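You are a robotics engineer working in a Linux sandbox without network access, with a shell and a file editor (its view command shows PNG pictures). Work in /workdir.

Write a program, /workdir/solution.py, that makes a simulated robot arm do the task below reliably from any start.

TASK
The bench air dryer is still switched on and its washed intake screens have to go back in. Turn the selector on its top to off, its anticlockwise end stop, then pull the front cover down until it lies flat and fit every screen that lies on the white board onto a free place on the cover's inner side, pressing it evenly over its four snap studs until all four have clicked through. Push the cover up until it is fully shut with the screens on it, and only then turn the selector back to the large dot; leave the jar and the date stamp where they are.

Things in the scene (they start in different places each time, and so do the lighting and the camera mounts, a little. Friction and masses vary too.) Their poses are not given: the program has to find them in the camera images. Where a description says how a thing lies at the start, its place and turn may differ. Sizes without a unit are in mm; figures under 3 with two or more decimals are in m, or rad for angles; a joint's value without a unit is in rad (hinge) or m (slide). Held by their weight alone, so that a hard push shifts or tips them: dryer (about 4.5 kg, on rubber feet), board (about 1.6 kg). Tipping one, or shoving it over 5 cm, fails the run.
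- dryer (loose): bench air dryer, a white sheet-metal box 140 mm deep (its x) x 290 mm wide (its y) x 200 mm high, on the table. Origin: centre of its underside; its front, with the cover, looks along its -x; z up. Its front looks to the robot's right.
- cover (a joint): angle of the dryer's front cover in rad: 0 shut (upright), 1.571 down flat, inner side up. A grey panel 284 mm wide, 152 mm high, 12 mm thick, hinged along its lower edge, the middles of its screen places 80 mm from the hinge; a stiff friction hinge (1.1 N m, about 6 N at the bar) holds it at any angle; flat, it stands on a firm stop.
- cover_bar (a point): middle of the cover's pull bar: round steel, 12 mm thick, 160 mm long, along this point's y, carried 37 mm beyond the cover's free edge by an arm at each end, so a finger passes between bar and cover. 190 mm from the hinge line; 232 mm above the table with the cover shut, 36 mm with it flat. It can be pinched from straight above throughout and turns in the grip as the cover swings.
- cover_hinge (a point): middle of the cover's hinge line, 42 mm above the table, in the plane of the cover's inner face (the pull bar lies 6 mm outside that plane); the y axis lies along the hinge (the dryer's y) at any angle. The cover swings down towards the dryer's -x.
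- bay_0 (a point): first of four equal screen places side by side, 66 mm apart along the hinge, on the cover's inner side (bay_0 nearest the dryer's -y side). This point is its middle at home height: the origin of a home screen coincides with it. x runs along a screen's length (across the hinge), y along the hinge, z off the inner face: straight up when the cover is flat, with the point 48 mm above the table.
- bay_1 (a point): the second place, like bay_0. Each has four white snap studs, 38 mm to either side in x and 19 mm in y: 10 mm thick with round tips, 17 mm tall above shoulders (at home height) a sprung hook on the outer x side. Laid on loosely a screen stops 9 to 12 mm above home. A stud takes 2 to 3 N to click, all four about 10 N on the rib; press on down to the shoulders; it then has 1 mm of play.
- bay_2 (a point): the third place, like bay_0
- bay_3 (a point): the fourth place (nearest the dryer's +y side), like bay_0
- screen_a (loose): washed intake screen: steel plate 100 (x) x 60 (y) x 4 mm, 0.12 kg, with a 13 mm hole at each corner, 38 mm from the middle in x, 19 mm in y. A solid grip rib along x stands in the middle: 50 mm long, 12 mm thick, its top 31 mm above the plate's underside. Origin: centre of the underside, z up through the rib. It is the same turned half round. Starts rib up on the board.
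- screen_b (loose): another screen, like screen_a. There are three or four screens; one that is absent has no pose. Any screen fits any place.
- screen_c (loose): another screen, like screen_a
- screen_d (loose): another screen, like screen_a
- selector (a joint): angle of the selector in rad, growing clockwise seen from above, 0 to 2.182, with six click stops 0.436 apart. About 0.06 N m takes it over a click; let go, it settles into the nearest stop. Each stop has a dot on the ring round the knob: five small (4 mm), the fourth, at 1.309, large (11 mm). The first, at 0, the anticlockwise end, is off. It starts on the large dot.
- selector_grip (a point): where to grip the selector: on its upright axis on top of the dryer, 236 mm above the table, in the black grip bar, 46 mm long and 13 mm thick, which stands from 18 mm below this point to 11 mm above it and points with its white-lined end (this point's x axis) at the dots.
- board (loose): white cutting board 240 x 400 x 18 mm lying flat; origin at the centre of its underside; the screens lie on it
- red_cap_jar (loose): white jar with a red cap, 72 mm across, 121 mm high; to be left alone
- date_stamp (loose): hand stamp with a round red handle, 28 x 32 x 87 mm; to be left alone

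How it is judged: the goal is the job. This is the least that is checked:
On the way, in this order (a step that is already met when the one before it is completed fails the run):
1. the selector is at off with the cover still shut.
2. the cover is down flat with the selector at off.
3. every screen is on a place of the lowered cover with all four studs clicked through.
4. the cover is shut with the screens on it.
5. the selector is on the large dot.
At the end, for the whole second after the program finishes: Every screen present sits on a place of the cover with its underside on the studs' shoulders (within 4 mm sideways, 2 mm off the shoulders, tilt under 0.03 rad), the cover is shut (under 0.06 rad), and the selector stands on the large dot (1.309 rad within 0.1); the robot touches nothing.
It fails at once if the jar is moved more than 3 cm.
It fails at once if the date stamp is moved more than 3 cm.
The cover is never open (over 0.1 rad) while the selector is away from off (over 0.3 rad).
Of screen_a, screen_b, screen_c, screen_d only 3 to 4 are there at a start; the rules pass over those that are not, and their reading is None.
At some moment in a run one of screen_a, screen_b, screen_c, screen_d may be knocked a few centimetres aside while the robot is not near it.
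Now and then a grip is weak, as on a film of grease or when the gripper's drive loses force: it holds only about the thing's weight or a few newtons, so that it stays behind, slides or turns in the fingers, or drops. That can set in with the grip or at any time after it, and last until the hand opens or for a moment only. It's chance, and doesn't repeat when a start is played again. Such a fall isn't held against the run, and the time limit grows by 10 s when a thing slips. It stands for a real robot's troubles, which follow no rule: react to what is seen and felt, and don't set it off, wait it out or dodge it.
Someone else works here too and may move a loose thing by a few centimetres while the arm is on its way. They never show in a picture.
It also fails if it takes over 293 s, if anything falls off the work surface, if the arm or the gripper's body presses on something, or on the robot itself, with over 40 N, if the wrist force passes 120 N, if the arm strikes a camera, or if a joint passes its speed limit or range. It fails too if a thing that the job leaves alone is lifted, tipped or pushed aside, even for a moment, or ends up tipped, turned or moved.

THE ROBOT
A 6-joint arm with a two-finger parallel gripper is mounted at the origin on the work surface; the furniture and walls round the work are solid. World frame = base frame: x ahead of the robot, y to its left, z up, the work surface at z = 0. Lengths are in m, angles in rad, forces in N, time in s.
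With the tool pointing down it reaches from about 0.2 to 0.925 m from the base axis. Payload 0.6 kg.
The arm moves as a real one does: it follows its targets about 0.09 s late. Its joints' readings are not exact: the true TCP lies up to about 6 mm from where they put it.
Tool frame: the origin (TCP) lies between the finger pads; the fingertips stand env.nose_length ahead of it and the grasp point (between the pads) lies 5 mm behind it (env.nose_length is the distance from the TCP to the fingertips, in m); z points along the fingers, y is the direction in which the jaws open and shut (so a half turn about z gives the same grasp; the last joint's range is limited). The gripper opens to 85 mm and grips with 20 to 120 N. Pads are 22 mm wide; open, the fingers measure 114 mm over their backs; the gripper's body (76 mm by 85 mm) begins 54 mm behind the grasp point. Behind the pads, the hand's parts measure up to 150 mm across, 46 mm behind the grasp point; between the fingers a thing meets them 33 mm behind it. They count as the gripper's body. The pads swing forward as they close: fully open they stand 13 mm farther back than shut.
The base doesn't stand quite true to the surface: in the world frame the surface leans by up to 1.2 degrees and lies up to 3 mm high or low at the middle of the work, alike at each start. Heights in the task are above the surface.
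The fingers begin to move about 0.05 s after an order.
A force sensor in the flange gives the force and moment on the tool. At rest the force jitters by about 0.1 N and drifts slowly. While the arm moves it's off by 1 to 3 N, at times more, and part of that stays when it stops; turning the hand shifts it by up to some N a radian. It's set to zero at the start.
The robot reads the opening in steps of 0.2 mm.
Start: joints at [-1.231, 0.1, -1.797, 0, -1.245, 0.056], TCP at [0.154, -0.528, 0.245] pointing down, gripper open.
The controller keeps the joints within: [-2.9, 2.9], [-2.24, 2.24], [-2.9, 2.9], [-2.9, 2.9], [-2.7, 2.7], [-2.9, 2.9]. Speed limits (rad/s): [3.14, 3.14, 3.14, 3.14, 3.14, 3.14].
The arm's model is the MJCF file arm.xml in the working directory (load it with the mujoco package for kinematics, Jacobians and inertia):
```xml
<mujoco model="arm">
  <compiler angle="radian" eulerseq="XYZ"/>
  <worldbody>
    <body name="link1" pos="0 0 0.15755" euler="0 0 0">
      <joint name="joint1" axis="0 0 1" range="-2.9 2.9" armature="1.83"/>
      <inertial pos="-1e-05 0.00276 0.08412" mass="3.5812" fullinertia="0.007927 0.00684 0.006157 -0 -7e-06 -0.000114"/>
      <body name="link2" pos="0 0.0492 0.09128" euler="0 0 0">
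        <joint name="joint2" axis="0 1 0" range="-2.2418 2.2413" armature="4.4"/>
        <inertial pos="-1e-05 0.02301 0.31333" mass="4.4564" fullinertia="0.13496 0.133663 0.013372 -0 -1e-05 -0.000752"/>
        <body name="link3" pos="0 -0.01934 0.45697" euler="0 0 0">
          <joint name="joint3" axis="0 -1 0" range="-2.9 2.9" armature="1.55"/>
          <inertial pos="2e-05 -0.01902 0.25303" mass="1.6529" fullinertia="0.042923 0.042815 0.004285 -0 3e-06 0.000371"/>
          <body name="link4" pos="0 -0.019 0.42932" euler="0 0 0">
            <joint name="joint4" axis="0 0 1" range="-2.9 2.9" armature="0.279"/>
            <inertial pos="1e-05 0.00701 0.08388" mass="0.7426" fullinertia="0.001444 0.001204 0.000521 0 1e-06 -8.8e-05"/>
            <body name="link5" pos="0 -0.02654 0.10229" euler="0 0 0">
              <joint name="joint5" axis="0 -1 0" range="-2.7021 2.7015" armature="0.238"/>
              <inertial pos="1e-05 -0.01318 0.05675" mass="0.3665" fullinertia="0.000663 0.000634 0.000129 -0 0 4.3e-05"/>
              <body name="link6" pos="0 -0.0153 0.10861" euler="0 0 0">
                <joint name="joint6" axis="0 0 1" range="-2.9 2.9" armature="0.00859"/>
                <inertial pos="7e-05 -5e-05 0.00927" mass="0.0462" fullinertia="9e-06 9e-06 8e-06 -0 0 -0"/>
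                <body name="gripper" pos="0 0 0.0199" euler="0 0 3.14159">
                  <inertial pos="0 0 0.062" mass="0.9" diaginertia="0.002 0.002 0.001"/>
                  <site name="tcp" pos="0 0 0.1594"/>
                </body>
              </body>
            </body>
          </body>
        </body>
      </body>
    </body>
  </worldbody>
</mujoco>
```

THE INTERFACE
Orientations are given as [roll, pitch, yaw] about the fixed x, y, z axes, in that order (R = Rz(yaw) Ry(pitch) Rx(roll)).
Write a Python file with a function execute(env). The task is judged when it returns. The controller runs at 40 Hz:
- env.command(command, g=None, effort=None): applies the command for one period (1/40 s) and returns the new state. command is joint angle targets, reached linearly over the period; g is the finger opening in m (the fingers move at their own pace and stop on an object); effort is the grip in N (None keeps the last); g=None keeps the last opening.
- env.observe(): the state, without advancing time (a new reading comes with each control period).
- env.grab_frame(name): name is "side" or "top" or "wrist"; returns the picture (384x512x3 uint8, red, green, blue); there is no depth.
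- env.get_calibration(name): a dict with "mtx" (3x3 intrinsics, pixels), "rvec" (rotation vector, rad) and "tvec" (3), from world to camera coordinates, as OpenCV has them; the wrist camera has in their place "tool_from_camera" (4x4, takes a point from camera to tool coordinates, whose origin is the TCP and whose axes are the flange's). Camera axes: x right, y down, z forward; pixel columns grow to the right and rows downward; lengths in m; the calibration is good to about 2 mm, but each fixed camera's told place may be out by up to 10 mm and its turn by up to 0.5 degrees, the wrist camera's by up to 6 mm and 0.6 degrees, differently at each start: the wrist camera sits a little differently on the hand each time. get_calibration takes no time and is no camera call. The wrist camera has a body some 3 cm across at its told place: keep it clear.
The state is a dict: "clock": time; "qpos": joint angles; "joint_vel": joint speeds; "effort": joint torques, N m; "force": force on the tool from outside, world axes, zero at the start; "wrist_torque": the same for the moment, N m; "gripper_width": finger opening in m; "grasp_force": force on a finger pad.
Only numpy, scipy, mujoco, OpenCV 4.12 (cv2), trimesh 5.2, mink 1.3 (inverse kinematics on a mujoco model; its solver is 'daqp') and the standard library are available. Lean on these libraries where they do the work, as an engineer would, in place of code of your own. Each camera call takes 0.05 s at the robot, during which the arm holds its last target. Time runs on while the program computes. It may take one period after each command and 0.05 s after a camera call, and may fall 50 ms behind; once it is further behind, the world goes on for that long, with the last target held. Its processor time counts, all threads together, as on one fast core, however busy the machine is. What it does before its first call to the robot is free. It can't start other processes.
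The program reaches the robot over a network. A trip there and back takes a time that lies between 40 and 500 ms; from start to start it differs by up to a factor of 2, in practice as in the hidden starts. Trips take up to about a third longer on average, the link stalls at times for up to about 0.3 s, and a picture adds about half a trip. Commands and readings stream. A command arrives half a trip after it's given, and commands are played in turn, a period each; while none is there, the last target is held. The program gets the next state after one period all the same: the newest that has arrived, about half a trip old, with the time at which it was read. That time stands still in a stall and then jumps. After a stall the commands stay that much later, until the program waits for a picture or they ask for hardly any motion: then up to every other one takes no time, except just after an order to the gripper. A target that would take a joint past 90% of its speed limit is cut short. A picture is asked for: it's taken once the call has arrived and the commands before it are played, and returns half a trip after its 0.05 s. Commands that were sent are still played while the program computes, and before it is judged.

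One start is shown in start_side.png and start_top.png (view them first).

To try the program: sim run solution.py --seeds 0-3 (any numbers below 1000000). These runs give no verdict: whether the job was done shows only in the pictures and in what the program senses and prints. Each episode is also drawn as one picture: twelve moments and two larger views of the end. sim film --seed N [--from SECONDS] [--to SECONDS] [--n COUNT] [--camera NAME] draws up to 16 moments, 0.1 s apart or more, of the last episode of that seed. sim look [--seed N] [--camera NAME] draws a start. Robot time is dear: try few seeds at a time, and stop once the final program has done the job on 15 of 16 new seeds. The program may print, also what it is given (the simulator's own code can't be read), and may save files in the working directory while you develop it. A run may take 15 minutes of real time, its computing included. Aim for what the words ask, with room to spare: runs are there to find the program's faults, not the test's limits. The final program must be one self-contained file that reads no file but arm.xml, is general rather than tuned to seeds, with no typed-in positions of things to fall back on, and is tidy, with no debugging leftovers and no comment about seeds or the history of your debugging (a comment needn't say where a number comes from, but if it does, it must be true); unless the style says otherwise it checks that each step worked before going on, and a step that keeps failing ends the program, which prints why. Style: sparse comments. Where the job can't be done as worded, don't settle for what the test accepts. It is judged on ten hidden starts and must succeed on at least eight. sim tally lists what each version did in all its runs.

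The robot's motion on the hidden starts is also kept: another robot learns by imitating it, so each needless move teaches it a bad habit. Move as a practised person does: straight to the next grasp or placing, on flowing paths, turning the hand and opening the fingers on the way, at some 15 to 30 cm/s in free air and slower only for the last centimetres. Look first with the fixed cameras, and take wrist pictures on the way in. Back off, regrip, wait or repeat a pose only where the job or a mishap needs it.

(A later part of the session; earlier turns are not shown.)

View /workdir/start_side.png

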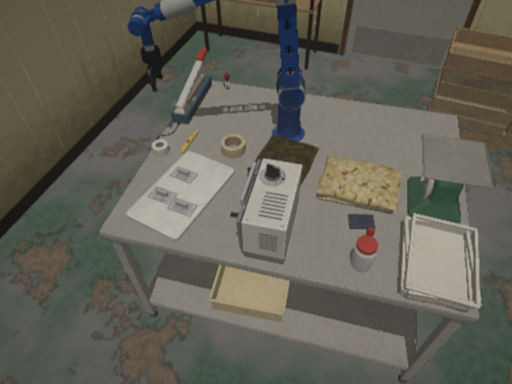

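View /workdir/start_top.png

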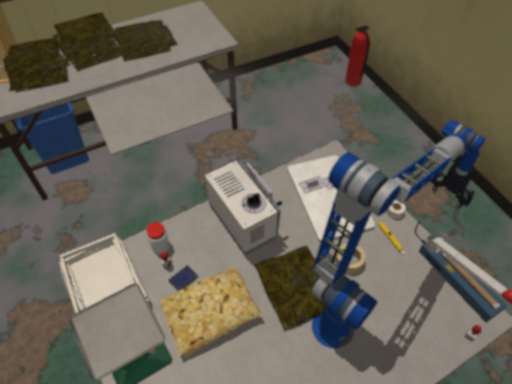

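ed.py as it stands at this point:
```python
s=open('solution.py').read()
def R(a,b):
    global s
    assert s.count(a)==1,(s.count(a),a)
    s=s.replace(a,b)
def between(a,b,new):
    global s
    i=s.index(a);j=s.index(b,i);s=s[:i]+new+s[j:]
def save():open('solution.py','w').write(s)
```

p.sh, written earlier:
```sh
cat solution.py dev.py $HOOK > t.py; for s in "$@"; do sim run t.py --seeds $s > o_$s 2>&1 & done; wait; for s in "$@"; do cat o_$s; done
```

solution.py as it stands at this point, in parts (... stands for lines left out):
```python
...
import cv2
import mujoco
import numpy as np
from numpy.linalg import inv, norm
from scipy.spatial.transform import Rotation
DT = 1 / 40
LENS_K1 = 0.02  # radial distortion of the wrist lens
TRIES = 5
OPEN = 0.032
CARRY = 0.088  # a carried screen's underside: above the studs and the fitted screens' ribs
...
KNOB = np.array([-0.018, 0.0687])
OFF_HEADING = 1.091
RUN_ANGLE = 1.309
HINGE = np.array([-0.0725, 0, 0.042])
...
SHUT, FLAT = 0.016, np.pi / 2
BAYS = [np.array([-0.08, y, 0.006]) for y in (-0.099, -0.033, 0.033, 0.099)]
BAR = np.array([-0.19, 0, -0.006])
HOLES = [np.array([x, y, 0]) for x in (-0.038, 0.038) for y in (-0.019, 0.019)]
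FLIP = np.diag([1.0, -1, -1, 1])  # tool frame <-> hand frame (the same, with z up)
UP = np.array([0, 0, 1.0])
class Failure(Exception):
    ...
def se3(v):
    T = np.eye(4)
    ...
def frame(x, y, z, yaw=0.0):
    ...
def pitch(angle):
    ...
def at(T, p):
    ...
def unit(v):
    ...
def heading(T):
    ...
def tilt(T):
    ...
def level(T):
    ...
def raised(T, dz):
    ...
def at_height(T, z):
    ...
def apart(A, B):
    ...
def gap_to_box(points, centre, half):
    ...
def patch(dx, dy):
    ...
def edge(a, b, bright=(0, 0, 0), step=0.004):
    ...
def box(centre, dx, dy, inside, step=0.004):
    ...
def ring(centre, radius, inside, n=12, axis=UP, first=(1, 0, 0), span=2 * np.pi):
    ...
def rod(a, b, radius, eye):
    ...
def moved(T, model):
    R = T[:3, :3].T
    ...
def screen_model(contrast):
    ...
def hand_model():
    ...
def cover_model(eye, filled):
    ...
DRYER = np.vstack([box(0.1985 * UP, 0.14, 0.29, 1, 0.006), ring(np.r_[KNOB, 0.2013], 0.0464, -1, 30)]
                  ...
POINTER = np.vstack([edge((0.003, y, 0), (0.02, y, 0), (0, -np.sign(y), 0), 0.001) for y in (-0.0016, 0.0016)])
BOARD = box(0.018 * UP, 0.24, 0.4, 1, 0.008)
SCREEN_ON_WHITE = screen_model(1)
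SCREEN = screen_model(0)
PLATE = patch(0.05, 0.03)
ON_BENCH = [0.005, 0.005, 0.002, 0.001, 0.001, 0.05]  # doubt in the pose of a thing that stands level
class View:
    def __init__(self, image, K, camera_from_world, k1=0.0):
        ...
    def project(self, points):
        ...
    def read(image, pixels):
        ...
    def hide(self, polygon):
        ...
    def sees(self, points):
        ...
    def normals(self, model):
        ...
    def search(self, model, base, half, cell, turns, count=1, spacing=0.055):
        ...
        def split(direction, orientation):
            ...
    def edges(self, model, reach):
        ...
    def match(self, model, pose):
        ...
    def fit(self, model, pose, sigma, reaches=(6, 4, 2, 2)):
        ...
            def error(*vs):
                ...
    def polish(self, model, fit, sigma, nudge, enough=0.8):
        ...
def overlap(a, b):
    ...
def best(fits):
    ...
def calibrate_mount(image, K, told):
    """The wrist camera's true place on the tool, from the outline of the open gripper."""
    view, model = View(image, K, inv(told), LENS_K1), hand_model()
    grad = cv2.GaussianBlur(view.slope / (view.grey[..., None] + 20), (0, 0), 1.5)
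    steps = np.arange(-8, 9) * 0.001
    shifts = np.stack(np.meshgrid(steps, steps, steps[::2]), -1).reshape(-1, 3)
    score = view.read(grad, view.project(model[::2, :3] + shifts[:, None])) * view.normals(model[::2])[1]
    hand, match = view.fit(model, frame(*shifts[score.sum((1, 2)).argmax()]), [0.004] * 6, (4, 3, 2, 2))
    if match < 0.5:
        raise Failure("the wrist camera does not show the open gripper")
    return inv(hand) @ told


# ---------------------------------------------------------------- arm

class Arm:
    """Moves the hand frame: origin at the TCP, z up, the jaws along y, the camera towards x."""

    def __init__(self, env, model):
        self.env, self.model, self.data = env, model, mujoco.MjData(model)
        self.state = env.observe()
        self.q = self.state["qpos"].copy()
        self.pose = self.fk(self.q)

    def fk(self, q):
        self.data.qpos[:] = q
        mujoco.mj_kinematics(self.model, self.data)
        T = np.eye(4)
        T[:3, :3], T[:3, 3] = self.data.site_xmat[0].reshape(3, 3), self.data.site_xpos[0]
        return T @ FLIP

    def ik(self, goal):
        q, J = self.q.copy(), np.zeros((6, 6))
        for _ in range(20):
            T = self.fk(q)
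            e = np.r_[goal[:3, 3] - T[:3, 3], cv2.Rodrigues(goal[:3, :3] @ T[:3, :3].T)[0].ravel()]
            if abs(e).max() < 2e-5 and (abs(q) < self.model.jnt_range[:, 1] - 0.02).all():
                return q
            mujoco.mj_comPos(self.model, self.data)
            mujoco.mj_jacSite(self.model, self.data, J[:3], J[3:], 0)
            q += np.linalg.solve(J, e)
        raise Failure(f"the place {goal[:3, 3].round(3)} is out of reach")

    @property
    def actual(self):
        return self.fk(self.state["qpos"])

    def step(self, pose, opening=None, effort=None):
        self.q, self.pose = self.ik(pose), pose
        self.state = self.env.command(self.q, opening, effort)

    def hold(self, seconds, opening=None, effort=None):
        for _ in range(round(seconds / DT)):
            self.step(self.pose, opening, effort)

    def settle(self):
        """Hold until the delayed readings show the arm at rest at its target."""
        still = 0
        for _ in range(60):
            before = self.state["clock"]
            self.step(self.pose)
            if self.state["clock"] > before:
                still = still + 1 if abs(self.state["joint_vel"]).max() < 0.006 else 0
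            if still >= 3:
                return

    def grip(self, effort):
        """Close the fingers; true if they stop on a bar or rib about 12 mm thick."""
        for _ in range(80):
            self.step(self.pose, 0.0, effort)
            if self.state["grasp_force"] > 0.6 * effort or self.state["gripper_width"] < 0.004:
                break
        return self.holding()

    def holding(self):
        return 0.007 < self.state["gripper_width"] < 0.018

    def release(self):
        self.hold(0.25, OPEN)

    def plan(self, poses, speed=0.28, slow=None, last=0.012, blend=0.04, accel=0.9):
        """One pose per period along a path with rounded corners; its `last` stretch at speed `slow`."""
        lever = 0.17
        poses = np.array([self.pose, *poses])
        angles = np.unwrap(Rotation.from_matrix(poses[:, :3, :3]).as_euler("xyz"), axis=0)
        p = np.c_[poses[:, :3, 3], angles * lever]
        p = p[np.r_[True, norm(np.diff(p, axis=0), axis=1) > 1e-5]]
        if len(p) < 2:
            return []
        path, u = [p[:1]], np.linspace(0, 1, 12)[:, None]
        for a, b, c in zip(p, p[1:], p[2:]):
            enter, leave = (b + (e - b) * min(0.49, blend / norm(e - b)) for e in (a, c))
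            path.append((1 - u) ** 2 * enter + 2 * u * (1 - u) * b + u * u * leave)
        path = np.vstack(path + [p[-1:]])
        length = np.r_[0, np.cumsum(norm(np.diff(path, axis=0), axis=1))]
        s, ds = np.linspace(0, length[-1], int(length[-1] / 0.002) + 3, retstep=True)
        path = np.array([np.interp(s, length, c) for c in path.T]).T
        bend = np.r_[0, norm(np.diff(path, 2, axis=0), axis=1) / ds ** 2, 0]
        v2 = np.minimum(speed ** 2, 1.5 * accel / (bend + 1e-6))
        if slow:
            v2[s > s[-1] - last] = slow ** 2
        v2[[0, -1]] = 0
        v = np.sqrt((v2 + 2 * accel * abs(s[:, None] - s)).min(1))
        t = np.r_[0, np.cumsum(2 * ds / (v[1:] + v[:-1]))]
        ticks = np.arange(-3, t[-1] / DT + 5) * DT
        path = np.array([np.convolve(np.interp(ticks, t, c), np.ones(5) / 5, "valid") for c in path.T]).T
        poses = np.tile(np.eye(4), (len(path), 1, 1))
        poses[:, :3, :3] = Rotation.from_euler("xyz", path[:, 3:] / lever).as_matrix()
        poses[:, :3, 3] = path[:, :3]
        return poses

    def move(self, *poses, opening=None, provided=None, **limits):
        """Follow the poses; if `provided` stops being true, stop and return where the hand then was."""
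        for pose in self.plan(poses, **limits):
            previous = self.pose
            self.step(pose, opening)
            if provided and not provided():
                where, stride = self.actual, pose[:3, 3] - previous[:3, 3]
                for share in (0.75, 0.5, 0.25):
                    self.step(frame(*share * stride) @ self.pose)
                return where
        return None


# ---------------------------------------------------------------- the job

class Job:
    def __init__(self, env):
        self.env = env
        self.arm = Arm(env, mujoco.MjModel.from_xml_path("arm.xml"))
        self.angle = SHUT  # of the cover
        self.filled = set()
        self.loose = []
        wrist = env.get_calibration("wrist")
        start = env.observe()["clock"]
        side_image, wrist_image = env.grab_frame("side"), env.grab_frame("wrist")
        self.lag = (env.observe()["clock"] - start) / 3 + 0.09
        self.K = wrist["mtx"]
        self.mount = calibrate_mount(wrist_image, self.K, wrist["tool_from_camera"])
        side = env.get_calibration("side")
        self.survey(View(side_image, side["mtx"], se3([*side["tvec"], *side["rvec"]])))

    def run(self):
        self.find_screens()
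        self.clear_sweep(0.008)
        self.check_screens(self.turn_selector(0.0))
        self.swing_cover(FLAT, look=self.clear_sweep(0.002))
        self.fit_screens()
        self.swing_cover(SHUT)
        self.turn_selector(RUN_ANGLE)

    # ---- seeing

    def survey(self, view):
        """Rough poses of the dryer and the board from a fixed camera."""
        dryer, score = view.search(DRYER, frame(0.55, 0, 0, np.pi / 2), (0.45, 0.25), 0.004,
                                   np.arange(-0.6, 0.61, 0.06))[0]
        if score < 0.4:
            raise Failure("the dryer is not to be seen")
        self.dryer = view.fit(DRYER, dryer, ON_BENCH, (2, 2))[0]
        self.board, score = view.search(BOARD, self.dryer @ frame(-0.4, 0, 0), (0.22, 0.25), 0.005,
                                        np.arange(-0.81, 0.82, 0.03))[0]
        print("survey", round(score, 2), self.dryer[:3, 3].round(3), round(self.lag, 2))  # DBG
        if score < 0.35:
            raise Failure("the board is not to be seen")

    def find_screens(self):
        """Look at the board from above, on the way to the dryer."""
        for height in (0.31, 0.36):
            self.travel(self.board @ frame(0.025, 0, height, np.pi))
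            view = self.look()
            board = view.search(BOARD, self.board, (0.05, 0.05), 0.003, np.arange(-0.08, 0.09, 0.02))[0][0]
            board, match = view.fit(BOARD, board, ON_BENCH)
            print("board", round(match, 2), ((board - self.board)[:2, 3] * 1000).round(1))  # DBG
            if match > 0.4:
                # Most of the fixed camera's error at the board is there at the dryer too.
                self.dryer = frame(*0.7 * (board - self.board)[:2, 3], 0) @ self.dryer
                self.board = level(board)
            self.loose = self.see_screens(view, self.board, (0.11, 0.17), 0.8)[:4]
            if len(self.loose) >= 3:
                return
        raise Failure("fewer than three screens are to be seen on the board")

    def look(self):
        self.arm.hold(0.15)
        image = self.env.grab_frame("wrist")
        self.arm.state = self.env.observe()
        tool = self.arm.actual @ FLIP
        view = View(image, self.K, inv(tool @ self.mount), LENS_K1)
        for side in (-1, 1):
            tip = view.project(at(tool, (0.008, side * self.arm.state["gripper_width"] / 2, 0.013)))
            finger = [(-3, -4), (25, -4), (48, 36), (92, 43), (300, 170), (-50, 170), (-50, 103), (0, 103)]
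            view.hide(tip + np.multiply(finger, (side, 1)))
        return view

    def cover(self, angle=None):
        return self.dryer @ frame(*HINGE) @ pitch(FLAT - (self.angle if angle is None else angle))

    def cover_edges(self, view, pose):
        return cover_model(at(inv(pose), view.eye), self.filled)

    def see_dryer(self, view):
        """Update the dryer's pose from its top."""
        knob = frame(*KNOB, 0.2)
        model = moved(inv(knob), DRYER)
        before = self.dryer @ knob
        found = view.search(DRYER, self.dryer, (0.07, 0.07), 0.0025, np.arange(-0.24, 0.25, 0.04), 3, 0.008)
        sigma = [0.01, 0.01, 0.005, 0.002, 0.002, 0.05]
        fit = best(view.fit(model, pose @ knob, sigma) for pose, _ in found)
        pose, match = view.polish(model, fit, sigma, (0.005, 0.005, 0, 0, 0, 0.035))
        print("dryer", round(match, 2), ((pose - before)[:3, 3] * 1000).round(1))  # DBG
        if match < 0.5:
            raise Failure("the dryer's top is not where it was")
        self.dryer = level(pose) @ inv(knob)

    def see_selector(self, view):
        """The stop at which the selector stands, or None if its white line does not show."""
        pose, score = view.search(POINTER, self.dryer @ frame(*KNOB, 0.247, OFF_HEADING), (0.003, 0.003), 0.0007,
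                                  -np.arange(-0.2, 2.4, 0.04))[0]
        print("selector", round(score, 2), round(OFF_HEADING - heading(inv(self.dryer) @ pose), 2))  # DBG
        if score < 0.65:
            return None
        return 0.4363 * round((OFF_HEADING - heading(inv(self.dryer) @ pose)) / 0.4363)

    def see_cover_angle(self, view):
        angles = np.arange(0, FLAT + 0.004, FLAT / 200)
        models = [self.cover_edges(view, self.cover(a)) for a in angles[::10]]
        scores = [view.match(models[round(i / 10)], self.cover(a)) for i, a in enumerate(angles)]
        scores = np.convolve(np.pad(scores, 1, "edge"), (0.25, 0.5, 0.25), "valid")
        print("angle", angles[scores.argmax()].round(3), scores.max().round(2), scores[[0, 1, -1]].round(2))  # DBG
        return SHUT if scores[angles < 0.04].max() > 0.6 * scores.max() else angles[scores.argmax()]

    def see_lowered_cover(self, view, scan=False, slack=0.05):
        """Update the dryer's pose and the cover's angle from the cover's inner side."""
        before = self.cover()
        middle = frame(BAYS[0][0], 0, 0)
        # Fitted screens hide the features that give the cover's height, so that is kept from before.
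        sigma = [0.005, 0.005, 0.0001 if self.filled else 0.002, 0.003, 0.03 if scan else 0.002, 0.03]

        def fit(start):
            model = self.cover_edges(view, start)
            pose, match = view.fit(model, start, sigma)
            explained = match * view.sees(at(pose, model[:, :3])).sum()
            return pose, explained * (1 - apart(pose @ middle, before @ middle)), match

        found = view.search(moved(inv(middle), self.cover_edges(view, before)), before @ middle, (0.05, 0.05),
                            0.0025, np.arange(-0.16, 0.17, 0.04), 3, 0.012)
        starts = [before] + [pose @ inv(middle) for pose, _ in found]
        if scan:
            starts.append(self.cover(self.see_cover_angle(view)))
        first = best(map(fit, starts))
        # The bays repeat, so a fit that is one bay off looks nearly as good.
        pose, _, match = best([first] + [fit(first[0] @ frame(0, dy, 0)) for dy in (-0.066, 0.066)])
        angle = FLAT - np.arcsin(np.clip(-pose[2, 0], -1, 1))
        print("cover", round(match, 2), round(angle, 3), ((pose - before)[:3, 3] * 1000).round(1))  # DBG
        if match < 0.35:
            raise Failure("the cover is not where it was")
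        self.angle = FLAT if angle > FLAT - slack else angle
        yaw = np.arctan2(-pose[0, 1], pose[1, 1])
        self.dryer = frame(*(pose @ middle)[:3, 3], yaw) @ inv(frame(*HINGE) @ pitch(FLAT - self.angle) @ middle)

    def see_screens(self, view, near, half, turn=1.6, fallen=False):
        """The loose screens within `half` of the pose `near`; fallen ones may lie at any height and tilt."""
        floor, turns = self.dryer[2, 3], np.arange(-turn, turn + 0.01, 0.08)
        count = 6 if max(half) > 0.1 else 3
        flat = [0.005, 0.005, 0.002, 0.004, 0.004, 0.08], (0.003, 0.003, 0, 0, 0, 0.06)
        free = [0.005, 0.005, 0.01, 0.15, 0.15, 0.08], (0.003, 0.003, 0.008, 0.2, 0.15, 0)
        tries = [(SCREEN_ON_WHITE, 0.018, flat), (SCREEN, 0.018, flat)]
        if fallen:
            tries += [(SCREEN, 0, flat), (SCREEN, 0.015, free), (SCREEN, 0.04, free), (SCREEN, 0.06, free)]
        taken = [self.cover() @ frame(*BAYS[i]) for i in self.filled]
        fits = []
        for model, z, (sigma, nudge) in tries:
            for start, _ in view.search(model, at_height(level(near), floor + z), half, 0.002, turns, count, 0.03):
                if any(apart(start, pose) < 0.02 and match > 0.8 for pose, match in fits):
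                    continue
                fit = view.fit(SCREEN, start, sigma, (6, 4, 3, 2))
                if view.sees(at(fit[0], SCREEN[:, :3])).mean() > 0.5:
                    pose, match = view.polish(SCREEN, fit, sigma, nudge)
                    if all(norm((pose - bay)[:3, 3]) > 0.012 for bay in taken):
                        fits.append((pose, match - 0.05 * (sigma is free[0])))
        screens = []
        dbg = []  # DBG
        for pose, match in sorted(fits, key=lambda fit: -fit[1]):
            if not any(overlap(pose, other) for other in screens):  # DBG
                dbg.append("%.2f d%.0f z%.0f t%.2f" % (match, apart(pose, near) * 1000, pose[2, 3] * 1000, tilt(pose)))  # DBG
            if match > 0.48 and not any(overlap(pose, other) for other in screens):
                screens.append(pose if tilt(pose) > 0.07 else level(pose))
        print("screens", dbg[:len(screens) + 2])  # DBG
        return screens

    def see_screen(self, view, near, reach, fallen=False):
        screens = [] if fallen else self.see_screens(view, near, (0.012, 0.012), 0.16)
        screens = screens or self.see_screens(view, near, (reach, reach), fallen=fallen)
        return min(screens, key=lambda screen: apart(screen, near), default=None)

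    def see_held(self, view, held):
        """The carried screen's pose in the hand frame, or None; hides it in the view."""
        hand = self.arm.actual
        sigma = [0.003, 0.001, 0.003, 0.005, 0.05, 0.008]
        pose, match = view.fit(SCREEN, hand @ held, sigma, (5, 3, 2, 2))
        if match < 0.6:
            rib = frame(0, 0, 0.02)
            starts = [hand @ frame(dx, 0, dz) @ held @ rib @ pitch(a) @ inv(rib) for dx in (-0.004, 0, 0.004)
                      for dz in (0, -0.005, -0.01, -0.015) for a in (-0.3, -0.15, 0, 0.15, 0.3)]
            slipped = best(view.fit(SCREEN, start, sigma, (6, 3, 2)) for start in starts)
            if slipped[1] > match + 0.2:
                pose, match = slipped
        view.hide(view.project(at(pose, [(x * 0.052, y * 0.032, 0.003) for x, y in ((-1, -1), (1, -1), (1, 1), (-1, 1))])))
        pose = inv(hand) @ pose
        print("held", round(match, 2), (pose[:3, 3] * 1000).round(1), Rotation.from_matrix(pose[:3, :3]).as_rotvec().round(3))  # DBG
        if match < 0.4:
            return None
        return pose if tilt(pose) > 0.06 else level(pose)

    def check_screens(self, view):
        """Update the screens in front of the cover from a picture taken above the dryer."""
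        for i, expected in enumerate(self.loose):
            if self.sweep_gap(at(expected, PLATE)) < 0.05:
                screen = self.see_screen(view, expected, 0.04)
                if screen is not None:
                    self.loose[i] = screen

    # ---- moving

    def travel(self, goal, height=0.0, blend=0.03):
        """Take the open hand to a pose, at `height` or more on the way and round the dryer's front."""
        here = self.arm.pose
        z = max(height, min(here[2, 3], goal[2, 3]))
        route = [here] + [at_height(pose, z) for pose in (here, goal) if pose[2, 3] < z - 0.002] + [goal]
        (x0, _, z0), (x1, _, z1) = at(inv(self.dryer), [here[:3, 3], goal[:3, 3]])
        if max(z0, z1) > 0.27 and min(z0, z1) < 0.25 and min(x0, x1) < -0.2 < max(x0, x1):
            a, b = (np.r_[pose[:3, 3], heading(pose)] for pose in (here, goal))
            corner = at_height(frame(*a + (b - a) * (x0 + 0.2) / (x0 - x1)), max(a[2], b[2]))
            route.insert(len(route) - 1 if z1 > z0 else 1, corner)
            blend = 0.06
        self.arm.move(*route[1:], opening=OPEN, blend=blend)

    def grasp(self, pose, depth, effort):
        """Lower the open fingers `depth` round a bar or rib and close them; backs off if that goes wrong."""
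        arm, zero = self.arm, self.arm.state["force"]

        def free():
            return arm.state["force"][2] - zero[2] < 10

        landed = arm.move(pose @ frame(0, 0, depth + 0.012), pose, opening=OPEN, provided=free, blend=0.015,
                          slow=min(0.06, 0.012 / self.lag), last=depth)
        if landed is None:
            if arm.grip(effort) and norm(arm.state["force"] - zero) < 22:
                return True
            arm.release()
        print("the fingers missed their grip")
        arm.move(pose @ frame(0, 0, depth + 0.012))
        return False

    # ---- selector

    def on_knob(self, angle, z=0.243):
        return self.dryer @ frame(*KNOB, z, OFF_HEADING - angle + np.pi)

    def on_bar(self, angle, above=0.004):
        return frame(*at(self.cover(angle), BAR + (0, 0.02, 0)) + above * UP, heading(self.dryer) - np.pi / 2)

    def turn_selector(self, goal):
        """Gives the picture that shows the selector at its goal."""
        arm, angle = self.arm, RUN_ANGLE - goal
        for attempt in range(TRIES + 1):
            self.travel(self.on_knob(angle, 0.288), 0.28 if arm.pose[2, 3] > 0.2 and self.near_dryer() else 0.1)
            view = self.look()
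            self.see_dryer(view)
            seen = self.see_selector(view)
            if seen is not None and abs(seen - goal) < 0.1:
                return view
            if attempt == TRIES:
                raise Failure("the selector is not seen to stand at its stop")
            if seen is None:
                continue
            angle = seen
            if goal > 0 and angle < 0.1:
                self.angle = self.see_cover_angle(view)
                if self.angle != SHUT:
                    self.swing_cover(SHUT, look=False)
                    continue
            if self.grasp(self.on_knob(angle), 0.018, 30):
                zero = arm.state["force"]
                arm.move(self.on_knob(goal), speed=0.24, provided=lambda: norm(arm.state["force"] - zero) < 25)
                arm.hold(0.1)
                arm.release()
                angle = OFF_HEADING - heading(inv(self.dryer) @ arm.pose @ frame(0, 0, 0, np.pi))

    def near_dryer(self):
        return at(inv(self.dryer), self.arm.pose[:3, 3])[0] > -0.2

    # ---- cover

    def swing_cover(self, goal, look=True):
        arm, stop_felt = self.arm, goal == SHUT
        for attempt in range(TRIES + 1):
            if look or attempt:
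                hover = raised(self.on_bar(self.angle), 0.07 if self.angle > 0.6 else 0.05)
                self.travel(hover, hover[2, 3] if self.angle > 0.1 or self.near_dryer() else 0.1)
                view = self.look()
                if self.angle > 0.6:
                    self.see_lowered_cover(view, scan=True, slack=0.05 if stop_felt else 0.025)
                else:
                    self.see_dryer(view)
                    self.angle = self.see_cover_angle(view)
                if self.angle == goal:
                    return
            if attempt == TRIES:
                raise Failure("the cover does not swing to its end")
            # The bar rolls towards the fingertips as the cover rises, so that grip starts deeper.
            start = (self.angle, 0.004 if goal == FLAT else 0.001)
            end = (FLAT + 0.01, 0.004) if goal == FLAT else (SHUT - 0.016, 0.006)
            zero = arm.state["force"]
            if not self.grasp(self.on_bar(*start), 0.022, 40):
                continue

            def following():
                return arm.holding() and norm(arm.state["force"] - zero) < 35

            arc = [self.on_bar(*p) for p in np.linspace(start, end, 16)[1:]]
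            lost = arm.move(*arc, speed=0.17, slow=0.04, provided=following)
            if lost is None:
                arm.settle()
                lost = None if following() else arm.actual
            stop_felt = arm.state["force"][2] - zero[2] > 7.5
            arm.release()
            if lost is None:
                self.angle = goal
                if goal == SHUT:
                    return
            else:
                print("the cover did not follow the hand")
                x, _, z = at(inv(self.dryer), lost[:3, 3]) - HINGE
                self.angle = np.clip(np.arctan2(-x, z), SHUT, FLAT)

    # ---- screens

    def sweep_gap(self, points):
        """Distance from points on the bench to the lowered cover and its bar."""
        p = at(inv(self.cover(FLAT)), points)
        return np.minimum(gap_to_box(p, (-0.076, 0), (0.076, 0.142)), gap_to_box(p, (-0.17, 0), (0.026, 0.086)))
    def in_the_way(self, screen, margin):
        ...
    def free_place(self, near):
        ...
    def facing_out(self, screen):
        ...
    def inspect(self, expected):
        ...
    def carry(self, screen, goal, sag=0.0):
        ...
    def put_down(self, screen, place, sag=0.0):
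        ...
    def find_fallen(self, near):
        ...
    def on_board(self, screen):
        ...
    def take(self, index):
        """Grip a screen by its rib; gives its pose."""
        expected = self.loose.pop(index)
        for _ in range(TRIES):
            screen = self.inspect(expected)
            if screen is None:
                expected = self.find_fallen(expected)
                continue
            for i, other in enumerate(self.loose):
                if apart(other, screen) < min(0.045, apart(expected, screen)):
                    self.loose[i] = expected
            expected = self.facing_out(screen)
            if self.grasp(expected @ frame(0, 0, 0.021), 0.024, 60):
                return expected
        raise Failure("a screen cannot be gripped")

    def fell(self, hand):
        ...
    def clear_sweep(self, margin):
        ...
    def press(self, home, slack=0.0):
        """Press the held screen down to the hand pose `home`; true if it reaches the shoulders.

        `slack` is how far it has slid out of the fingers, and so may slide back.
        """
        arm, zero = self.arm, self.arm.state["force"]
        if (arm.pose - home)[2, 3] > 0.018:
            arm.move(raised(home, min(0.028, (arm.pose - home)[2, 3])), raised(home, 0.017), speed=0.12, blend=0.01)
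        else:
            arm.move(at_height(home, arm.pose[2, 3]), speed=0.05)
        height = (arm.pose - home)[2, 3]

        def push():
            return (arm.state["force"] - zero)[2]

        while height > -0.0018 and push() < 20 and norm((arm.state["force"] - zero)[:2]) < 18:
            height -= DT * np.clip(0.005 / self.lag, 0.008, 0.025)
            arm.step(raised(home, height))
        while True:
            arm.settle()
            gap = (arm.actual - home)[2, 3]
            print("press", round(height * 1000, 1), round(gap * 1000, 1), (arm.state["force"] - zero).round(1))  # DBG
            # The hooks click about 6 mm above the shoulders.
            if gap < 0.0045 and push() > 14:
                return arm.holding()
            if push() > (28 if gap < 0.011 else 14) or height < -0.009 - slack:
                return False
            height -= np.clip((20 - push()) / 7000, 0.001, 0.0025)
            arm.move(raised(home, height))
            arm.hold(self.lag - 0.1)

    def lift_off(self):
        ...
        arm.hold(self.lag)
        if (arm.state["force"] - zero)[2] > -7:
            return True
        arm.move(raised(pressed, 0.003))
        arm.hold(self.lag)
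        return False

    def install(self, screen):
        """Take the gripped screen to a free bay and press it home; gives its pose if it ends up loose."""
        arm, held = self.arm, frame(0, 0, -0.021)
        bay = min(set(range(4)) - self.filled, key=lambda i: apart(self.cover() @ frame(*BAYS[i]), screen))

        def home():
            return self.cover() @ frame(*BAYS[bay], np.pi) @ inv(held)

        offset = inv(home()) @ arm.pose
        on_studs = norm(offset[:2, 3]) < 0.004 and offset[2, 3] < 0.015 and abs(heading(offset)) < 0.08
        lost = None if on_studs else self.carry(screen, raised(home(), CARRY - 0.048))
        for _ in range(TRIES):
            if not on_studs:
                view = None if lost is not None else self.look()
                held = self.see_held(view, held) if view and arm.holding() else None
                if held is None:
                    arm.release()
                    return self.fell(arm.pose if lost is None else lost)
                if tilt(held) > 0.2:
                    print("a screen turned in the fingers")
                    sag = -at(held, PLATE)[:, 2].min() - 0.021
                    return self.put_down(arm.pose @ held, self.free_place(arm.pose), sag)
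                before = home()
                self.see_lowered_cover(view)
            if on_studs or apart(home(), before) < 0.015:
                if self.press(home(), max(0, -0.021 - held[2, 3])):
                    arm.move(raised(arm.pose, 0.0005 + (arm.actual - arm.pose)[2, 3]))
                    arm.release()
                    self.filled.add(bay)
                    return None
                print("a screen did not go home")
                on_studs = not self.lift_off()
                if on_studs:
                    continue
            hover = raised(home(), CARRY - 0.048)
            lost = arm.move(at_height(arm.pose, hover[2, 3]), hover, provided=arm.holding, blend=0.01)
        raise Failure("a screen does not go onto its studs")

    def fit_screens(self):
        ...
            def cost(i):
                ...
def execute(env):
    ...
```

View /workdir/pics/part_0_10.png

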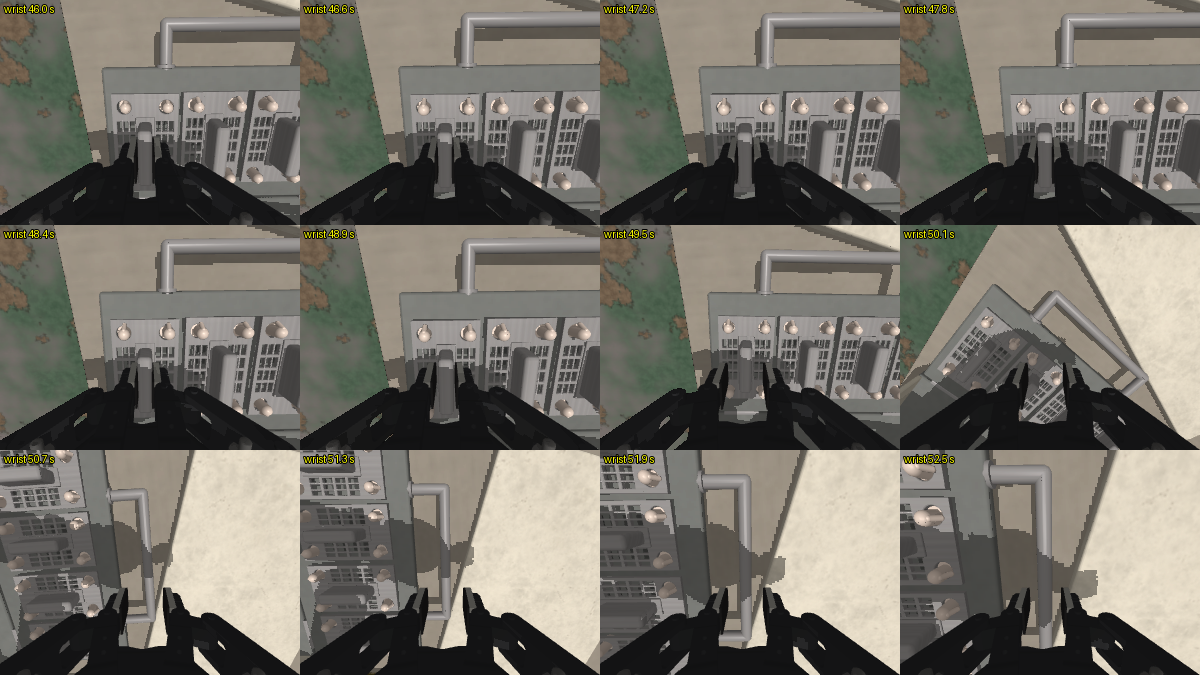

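```bash
cd /workdir; python - <<'E'
from ed import *
R("gap < 0.0045 and push() > 14","gap < 0.0045 and push() > 15.5")
R("(28 if gap < 0.011 else 14)","(28 if gap < 0.011 else 15.5)")
R("height > -0.0018 and","height > -0.002 and")
R("height < -0.009 - slack","height < -0.012 - slack")
R("""        bay = min(set(range(4)) - self.filled, key=lambda i: apart(self.cover() @ frame(*BAYS[i]), screen))
""","""        bay = self.choose_bay(screen)
""")
R("    def install(self",'''    def choose_bay(self, screen):
        """The nearest free bay; of four screens the last gets a middle one, where the cover shows best."""
        free = {i: apart(self.cover() @ frame(*BAYS[i]), screen) for i in range(4) if i not in self.filled}
        middle = free.keys() & {1, 2}
        if len(free) > 1 and len(self.loose) + 1 == len(free) and len(middle) == 1 and min(free.values()) > 0.01:
            del free[middle.pop()]
        return min(free, key=free.get)

    def install(self''')
R("""@ pitch(FLAT - self.angle) @ middle)
""","""@ pitch(FLAT - self.angle) @ middle)
        self.check_seats(view, pose)

    def check_seats(self, view, cover):
        \"\"\"Count a fitted screen as loose again if the picture shows it standing proud.\"\"\"
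        for i in sorted(self.filled):
            home = cover @ frame(*BAYS[i])
            if view.sees(at(home, SCREEN[:, :3])).mean() < 0.5:
                continue
            seated = view.fit(SCREEN, home, [0.001, 0.001, 0.0005, 0.002, 0.002, 0.02], (3, 2, 2))[1]
            pose, proud = best(view.fit(SCREEN, home @ frame(0, 0, z) @ pitch(a), [0.001, 0.001, 0.002, 0.03, 0.03, 0.02], (3, 2, 2))
                               for z, a in ((0.01, 0), (0.005, 0.12), (0.005, -0.12)))
            print("   seat", i, round(seated, 2), round(proud, 2), at(inv(home) @ pose, HOLES)[:, 2].max().round(4))  # DBG
            if proud > max(0.55, seated + 0.2) and at(inv(home) @ pose, HOLES)[:, 2].max() > 0.006:
                print("a screen stands proud of its place")
                self.filled.remove(i)
                self.loose.append(pose)
""")
R("""        self.fit_screens()
        self.swing_cover(SHUT)
""","""        for _ in range(TRIES):
            self.fit_screens()
            self.look_at_cover()
            if not self.loose:
                break
        else:
            raise Failure("a screen does not stay on its studs")
        self.swing_cover(SHUT)
""")
R("self.swing_cover(FLAT, look=self.clear_sweep(0.002))","""if self.clear_sweep(0.002):
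            self.look_at_cover()
        self.swing_cover(FLAT)""")
R("self.swing_cover(SHUT, look=False)","self.swing_cover(SHUT)")
between("    def swing_cover(","    # ---- screens",'''    def look_at_cover(self, slack=0.05):
        """Look from above the bar; a cover within `slack` of flat is taken as flat."""
        hover = raised(self.on_bar(self.angle), 0.07 if self.angle > 0.6 else 0.05)
        self.travel(hover, hover[2, 3] if self.angle > 0.1 or self.near_dryer() else 0.1)
        view = self.look()
        if self.angle > 0.6:
            self.see_lowered_cover(view, scan=True, slack=slack)
        else:
            self.see_dryer(view)
            self.angle = self.see_cover_angle(view)

    def pull_bar(self, goal):
        """Grip the bar and take it round the hinge; true if the cover's stop is felt at the end."""
        arm, zero = self.arm, self.arm.state["force"]
        # The bar rolls towards the fingertips as the cover rises, so that grip starts deeper.
        start = (self.angle, 0.004 if goal == FLAT else 0.001)
        end = (FLAT + 0.01, 0.004) if goal == FLAT else (SHUT - 0.016, 0.006)
        if not self.grasp(self.on_bar(*start), 0.022, 40):
            return False

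        def following():
            return arm.holding() and norm(arm.state["force"] - zero) < 35

        arc = [self.on_bar(*p) for p in np.linspace(start, end, 16)[1:]]
        lost = arm.move(*arc, speed=0.17, slow=0.04, provided=following)
        if lost is None:
            arm.settle()
            lost = None if following() else arm.actual
        resistance = (arm.state["force"] - zero) @ (UP if goal == FLAT else -self.dryer[:3, 0])
        arm.release()
        print("swing", round(resistance, 1))  # DBG
        if lost is None:
            self.angle = goal
            return resistance > (7.5 if goal == FLAT else 4)
        print("the cover did not follow the hand")
        x, _, z = at(inv(self.dryer), lost[:3, 3]) - HINGE
        self.angle = np.clip(np.arctan2(-x, z), SHUT, FLAT)
        return False

    def swing_cover(self, goal):
        for _ in range(TRIES):
            felt = self.pull_bar(goal)
            if felt and goal == SHUT:  # the picture at the selector confirms it
                return
            self.look_at_cover(0.05 if felt or goal == SHUT else 0.025)
            if self.angle == goal:
                return
        raise Failure("the cover does not swing to its end")

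''')
save()
E
cat > hook.py <<'E'

_PL={'3030':[('install/carry/move',1,8,.03,40),('install/carry/move',3,40,.03,8),('pull_bar/move',2,12,.05,30)],
     '5415':[('turn_selector/move',1,15,.03,60),('pull_bar/move',1,35,.06,40),('install/carry/move',1,56,.03,8),('install/press/move',2,3,.03,8)],
     '6957':[('put_down/carry/move',1,25,.03,8),('install/carry/move',1,28,.03,8),('install/carry/move',4,36,.03,8),('pull_bar/move',2,45,.06,30)],
     '8895':[('install/carry/move',1,22,.03,8),('pull_bar/move',1,8,.06,30)]}
_c0=_Env.command
def _cmd(s,q,g=None,effort=None):
    if not hasattr(s,'n'):
        s.n={};s.last='';s.k=0;s.left=0;s.g=None;s.id='%04d'%(int(abs(s.e.get_calibration('side')['tvec']).sum()*1e6)%10000)
    tag=s._tag()
    if g is not None:s.g=g
    s.k=s.k+1 if tag==s.last else 0;s.last=tag
    for key,nth,tick,w,dur in _PL.get(s.id,[]):
        if tag.endswith(key):
            if s.k==0 and s.n.get((key,nth,'t'))!=len(s.log):s.n[key,nth]=s.n.get((key,nth),0)+1
            if s.n[key,nth]==nth and s.k==tick:s.left=dur;s.w=w;print('>>> hook',key,s.e.observe()['clock'])
    if s.left>0:
        s.left-=1;g=s.w if s.left and s.g==0 else s.g
    st=s.e.command(q,g,effort);s.log.append((tag,np.array(q),g,st));return st
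_Env.command=_cmd
_p0=Job.press
def _press(self,home,slack=0.):
    if self.env.id=='8895' and len(self.filled)==1 and not hasattr(self,'x'):
        self.x=1;print('>>> short press');self.arm.move(raised(home,.028),raised(home,.0115),speed=.05);self.arm.settle();return True
    return _p0(self,home,slack)
Job.press=_press
E
HOOK=hook.py sh p.sh 4 2 0 36 | grep -v "^    \(held\|survey\|board\|selector 0.9\|dryer 0.9\)"
```

```text
seed 4: ran (71.23 s, 4.35 s of it while the program computed)
  peaks (forces smoothed over 0.04 s; joint_speed as a share of its limit): {'wrist_N': 23.16, 'joint_speed': 0.51}
  printed:
    id 3030
    screens ['0.84 d76 z18 t0.00', '0.64 d83 z18 t0.00', '0.57 d89 z15 t0.00', '0.26 d43 z17 t0.00', '0.23 d181 z17 t0.00']
    swing 10.1
    angle 1.539 0.65 [0.   0.   0.36]
    cover 0.87 1.559 [0.1 0.1 1.9]
    screens ['0.78 d2 z20 t0.00']
    >>> hook install/carry/move 18.425
    a screen slipped from the fingers
    screens ['0.83 d2 z20 t0.00', '0.16 d61 z33 t0.14', '0.15 d61 z18 t0.00']
    cover 0.87 1.571 [0.5 0.9 0.8]
    press -2.0 0.2 [-4.2 -0.5 19. ]
    screens ['0.78 d4 z20 t0.00']
    >>> hook install/carry/move 30.0417
    a screen slipped from the fingers
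    screens ['0.85 d5 z20 t0.00', '0.29 d68 z61 t0.02', '0.21 d63 z1 t0.00']
    cover 0.8 1.572 [-0.1 -0.1  0. ]
       seat 3 0.67 0.45 0.01
    press -2.0 0.7 [-3.5 -1.1 19.8]
    screens ['0.82 d3 z21 t0.00']
    a screen slipped from the fingers
    screens ['0.84 d1 z21 t0.00', '0.28 d68 z64 t0.13', '0.22 d62 z-1 t0.00']
    cover 0.76 1.572 [ 1.  -0.4 -0. ]
       seat 2 0.69 0.57 0.01
       seat 3 0.64 0.49 0.0081
    press -2.0 1.0 [-4.5 -1.2 18.7]
    angle 1.571 0.45 [0.   0.   0.45]
    cover 0.72 1.575 [-0.8 -0.7 -0. ]
       seat 1 0.65 0.62 0.0134
       seat 2 0.72 0.44 0.0099
    >>> hook pull_bar/move 53.025
    swing 1.2
    the cover did not follow the hand
    angle 1.477 0.51 [0.   0.   0.31]
    cover 0.7 1.468 [-0.6 -0.3  0. ]
       seat 1 0.63 0.46 0.0123
       seat 2 0.72 0.51 0.0122
    swing 7.3
    dryer 0.56 [-35.6  12.4 -24.2]
    selector 0.35 1.28
    dryer 0.85 [32.1  2.2  8.4]
    angle 0.181 0.54 [0.23 0.2  0.07]
    swing 7.1
    dryer 0.87 [-0.4 -0.2 -0.6]
    angle 0.016 0.53 [0.37 0.39 0.1 ]
    done: the screens are in, the cover is shut, the selector is on the large dot
seed 4 drawn, picture: /workdir/pics/film_33_4.png
1 run
seed 2: stopped at 19.72 s: the arm or the gripper's body pressed on something with over 40 N (gripper body on cover_c2) (19.72 s, 1.09 s of it while the program computed)
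  peaks (forces smoothed over 0.04 s; joint_speed as a share of its limit): {'wrist_N': 18.21, 'joint_speed': 0.44}
  printed:
    id 5415
    screens ['0.85 d82 z17 t0.00', '0.84 d80 z19 t0.00', '0.81 d81 z22 t0.00', '0.28 d56 z16 t0.00']
    dryer 0.81 [2.5 1.1 1.5]
    >>> hook turn_selector/move 7.4083
    >>> hook pull_bar/move 15.675
    swing 4.2
    the cover did not follow the hand
    angle 0.856 0.53 [0.08 0.06 0.07]
    cover 0.72 0.817 [-0.2 -3.3  2. ]
seed 2 drawn, picture: /workdir/pics/film_35_2.png
1 run
seed 0: ran (78.18 s, 4.97 s of it while the program computed)
  peaks (forces smoothed over 0.04 s; joint_speed as a share of its limit): {'wrist_N': 47.8, 'joint_speed': 0.51}
  printed:
    id 6957
    screens ['0.87 d83 z20 t0.00', '0.87 d88 z19 t0.00', '0.82 d75 z19 t0.00', '0.23 d180 z18 t0.00']
    screens ['0.94 d2 z21 t0.00']
    a screen slipped from the fingers
    screens ['0.94 d2 z21 t0.00', '0.16 d77 z13 t0.17']
    screens ['0.91 d2 z20 t0.00']
    dryer 0.89 [ 2.4 -0.4 -0.5]
    screens ['0.82 d2 z19 t0.00']
    screens []
    screens []
    screens ['0.76 d4 z18 t0.00']
    swing 10.3
    angle 1.532 0.62 [0.   0.   0.12]
    cover 0.88 1.562 [-0.6  1.3  0.3]
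    screens ['0.92 d1 z21 t0.00']
    >>> hook install/carry/move 32.975
    a screen slipped from the fingers
    screens ['0.92 d6 z21 t0.00', '0.23 d75 z60 t0.05', '0.22 d66 z43 t0.13']
    cover 0.87 1.568 [ 0.6 -1.   1.1]
    press -2.5 0.2 [-4.9  2.3 18. ]
    screens ['0.91 d1 z21 t0.00']
    cover 0.81 1.572 [-0.9  0.3 -0. ]
       seat 1 0.81 0.4 0.0082
    press -2.5 -0.6 [-4.8  1.  19.1]
    screens ['0.90 d3 z20 t0.00']
    >>> hook install/carry/move 51.5417
    a screen slipped from the fingers
    screens ['0.56 d66 z20 t0.19', '0.52 d38 z42 t0.10', '0.21 d64 z64 t0.05', '0.18 d34 z19 t0.00']
    the fingers missed their grip
    screens ['0.67 d62 z44 t0.39', '0.46 d79 z9 t0.34', '0.33 d48 z20 t0.00']
    the fingers missed their grip
    screens ['0.79 d45 z32 t0.20', '0.22 d65 z15 t0.09', '0.22 d48 z1 t0.00']
    cover 0.78 1.57 [ 0.5 -0.5 -0. ]
       seat 1 0.79 0.47 0.0084
       seat 3 0.74 0.4 0.0079
    press -2.5 -1.7 [-0.9  2.6  8.6]
    press -4.1 -2.9 [-1.6  0.4 10.5]
    press -5.5 -4.0 [-1.8 -0.4 11.4]
    press -6.7 -4.7 [-2.6 -1.5 14.6]
    press -7.7 -5.2 [-3.4 -2.  16.8]
    angle 1.547 0.41 [0.   0.   0.27]
    cover 0.63 1.584 [ 0.8  1.7 -0.1]
       seat 1 0.74 0.63 0.0099
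       seat 2 0.57 0.41 0.0098
    >>> hook pull_bar/move 72.2417
    swing 6.7
    the cover did not follow the hand
    angle 0.668 0.49 [0.06 0.03 0.12]
    cover 0.68 0.676 [-0.8  0.9 -1.2]
       seat 1 0.5 0.41 0.0098
       seat 2 0.42 0.31 0.0095
       seat 3 0.31 0.22 0.0108
    the fingers missed their grip
    angle 0.424 0.27 [0.17 0.17 0.06]
    cover 0.24 1.554 [ 4.9  6.1 -0. ]
    stopped: the cover is not where it was
seed 0 drawn, picture: /workdir/pics/film_36_0.png
1 run
seed 36: ran (69.67 s, 3.73 s of it while the program computed)
  peaks (forces smoothed over 0.04 s; joint_speed as a share of its limit): {'wrist_N': 18.87, 'joint_speed': 0.48}
  printed:
    id 8895
    screens ['0.85 d81 z21 t0.00', '0.69 d80 z21 t0.00', '0.61 d76 z19 t0.00', '0.26 d178 z20 t0.00']
    screens ['0.80 d3 z21 t0.00']
    screens ['0.82 d2 z15 t0.00']
    screens []
    screens []
    >>> hook pull_bar/move 16.6333
    swing 4.9
    the cover did not follow the hand
    angle 0.267 0.49 [0.22 0.23 0.1 ]
    swing 9.5
    angle 1.524 0.66 [0.  0.  0.2]
    cover 0.91 1.558 [0.2 0.9 1.7]
    screens ['0.77 d1 z20 t0.00']
    >>> hook install/carry/move 28.05
    a screen slipped from the fingers
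    screens ['0.84 d5 z21 t0.00', '0.27 d59 z-1 t0.00', '0.26 d59 z19 t0.26']
    cover 0.8 1.57 [-0.  -0.2  1.2]
    press -2.0 0.3 [-2.9  1.2 17.3]
    screens ['0.82 d3 z21 t0.00']
    cover 0.81 1.574 [-0.3 -0.1 -0.1]
       seat 2 0.76 0.57 0.0074
    >>> short press
    screens ['0.80 d3 z20 t0.00']
    cover 0.75 1.57 [0.7 0.2 0. ]
       seat 2 0.76 0.52 0.009
       seat 3 0.25 0.82 0.0106
    a screen stands proud of its place
    press -2.0 0.6 [-3.1  0.3 16.6]
    screens ['0.86 d1 z60 t0.01', '0.41 d63 z3 t0.00', '0.41 d62 z18 t0.00']
    press -2.1 -0.6 [-3.6  0.9 11.7]
    press -3.3 -1.0 [-3.8 -0.4 14.6]
    press -4.3 -1.5 [-5.2 -0.8 17.7]
    angle 1.571 0.7 [0.  0.  0.7]
    cover 0.75 1.572 [ 0.6  0.  -0. ]
       seat 1 0.74 0.56 0.0094
       seat 2 0.65 0.55 0.0106
    swing 7.8
    angle 0.016 0.43 [0.23 0.36 0.13]
    done: the screens are in, the cover is shut, the selector is on the large dot
seed 36 drawn, picture: /workdir/pics/film_34_36.png
1 run
```

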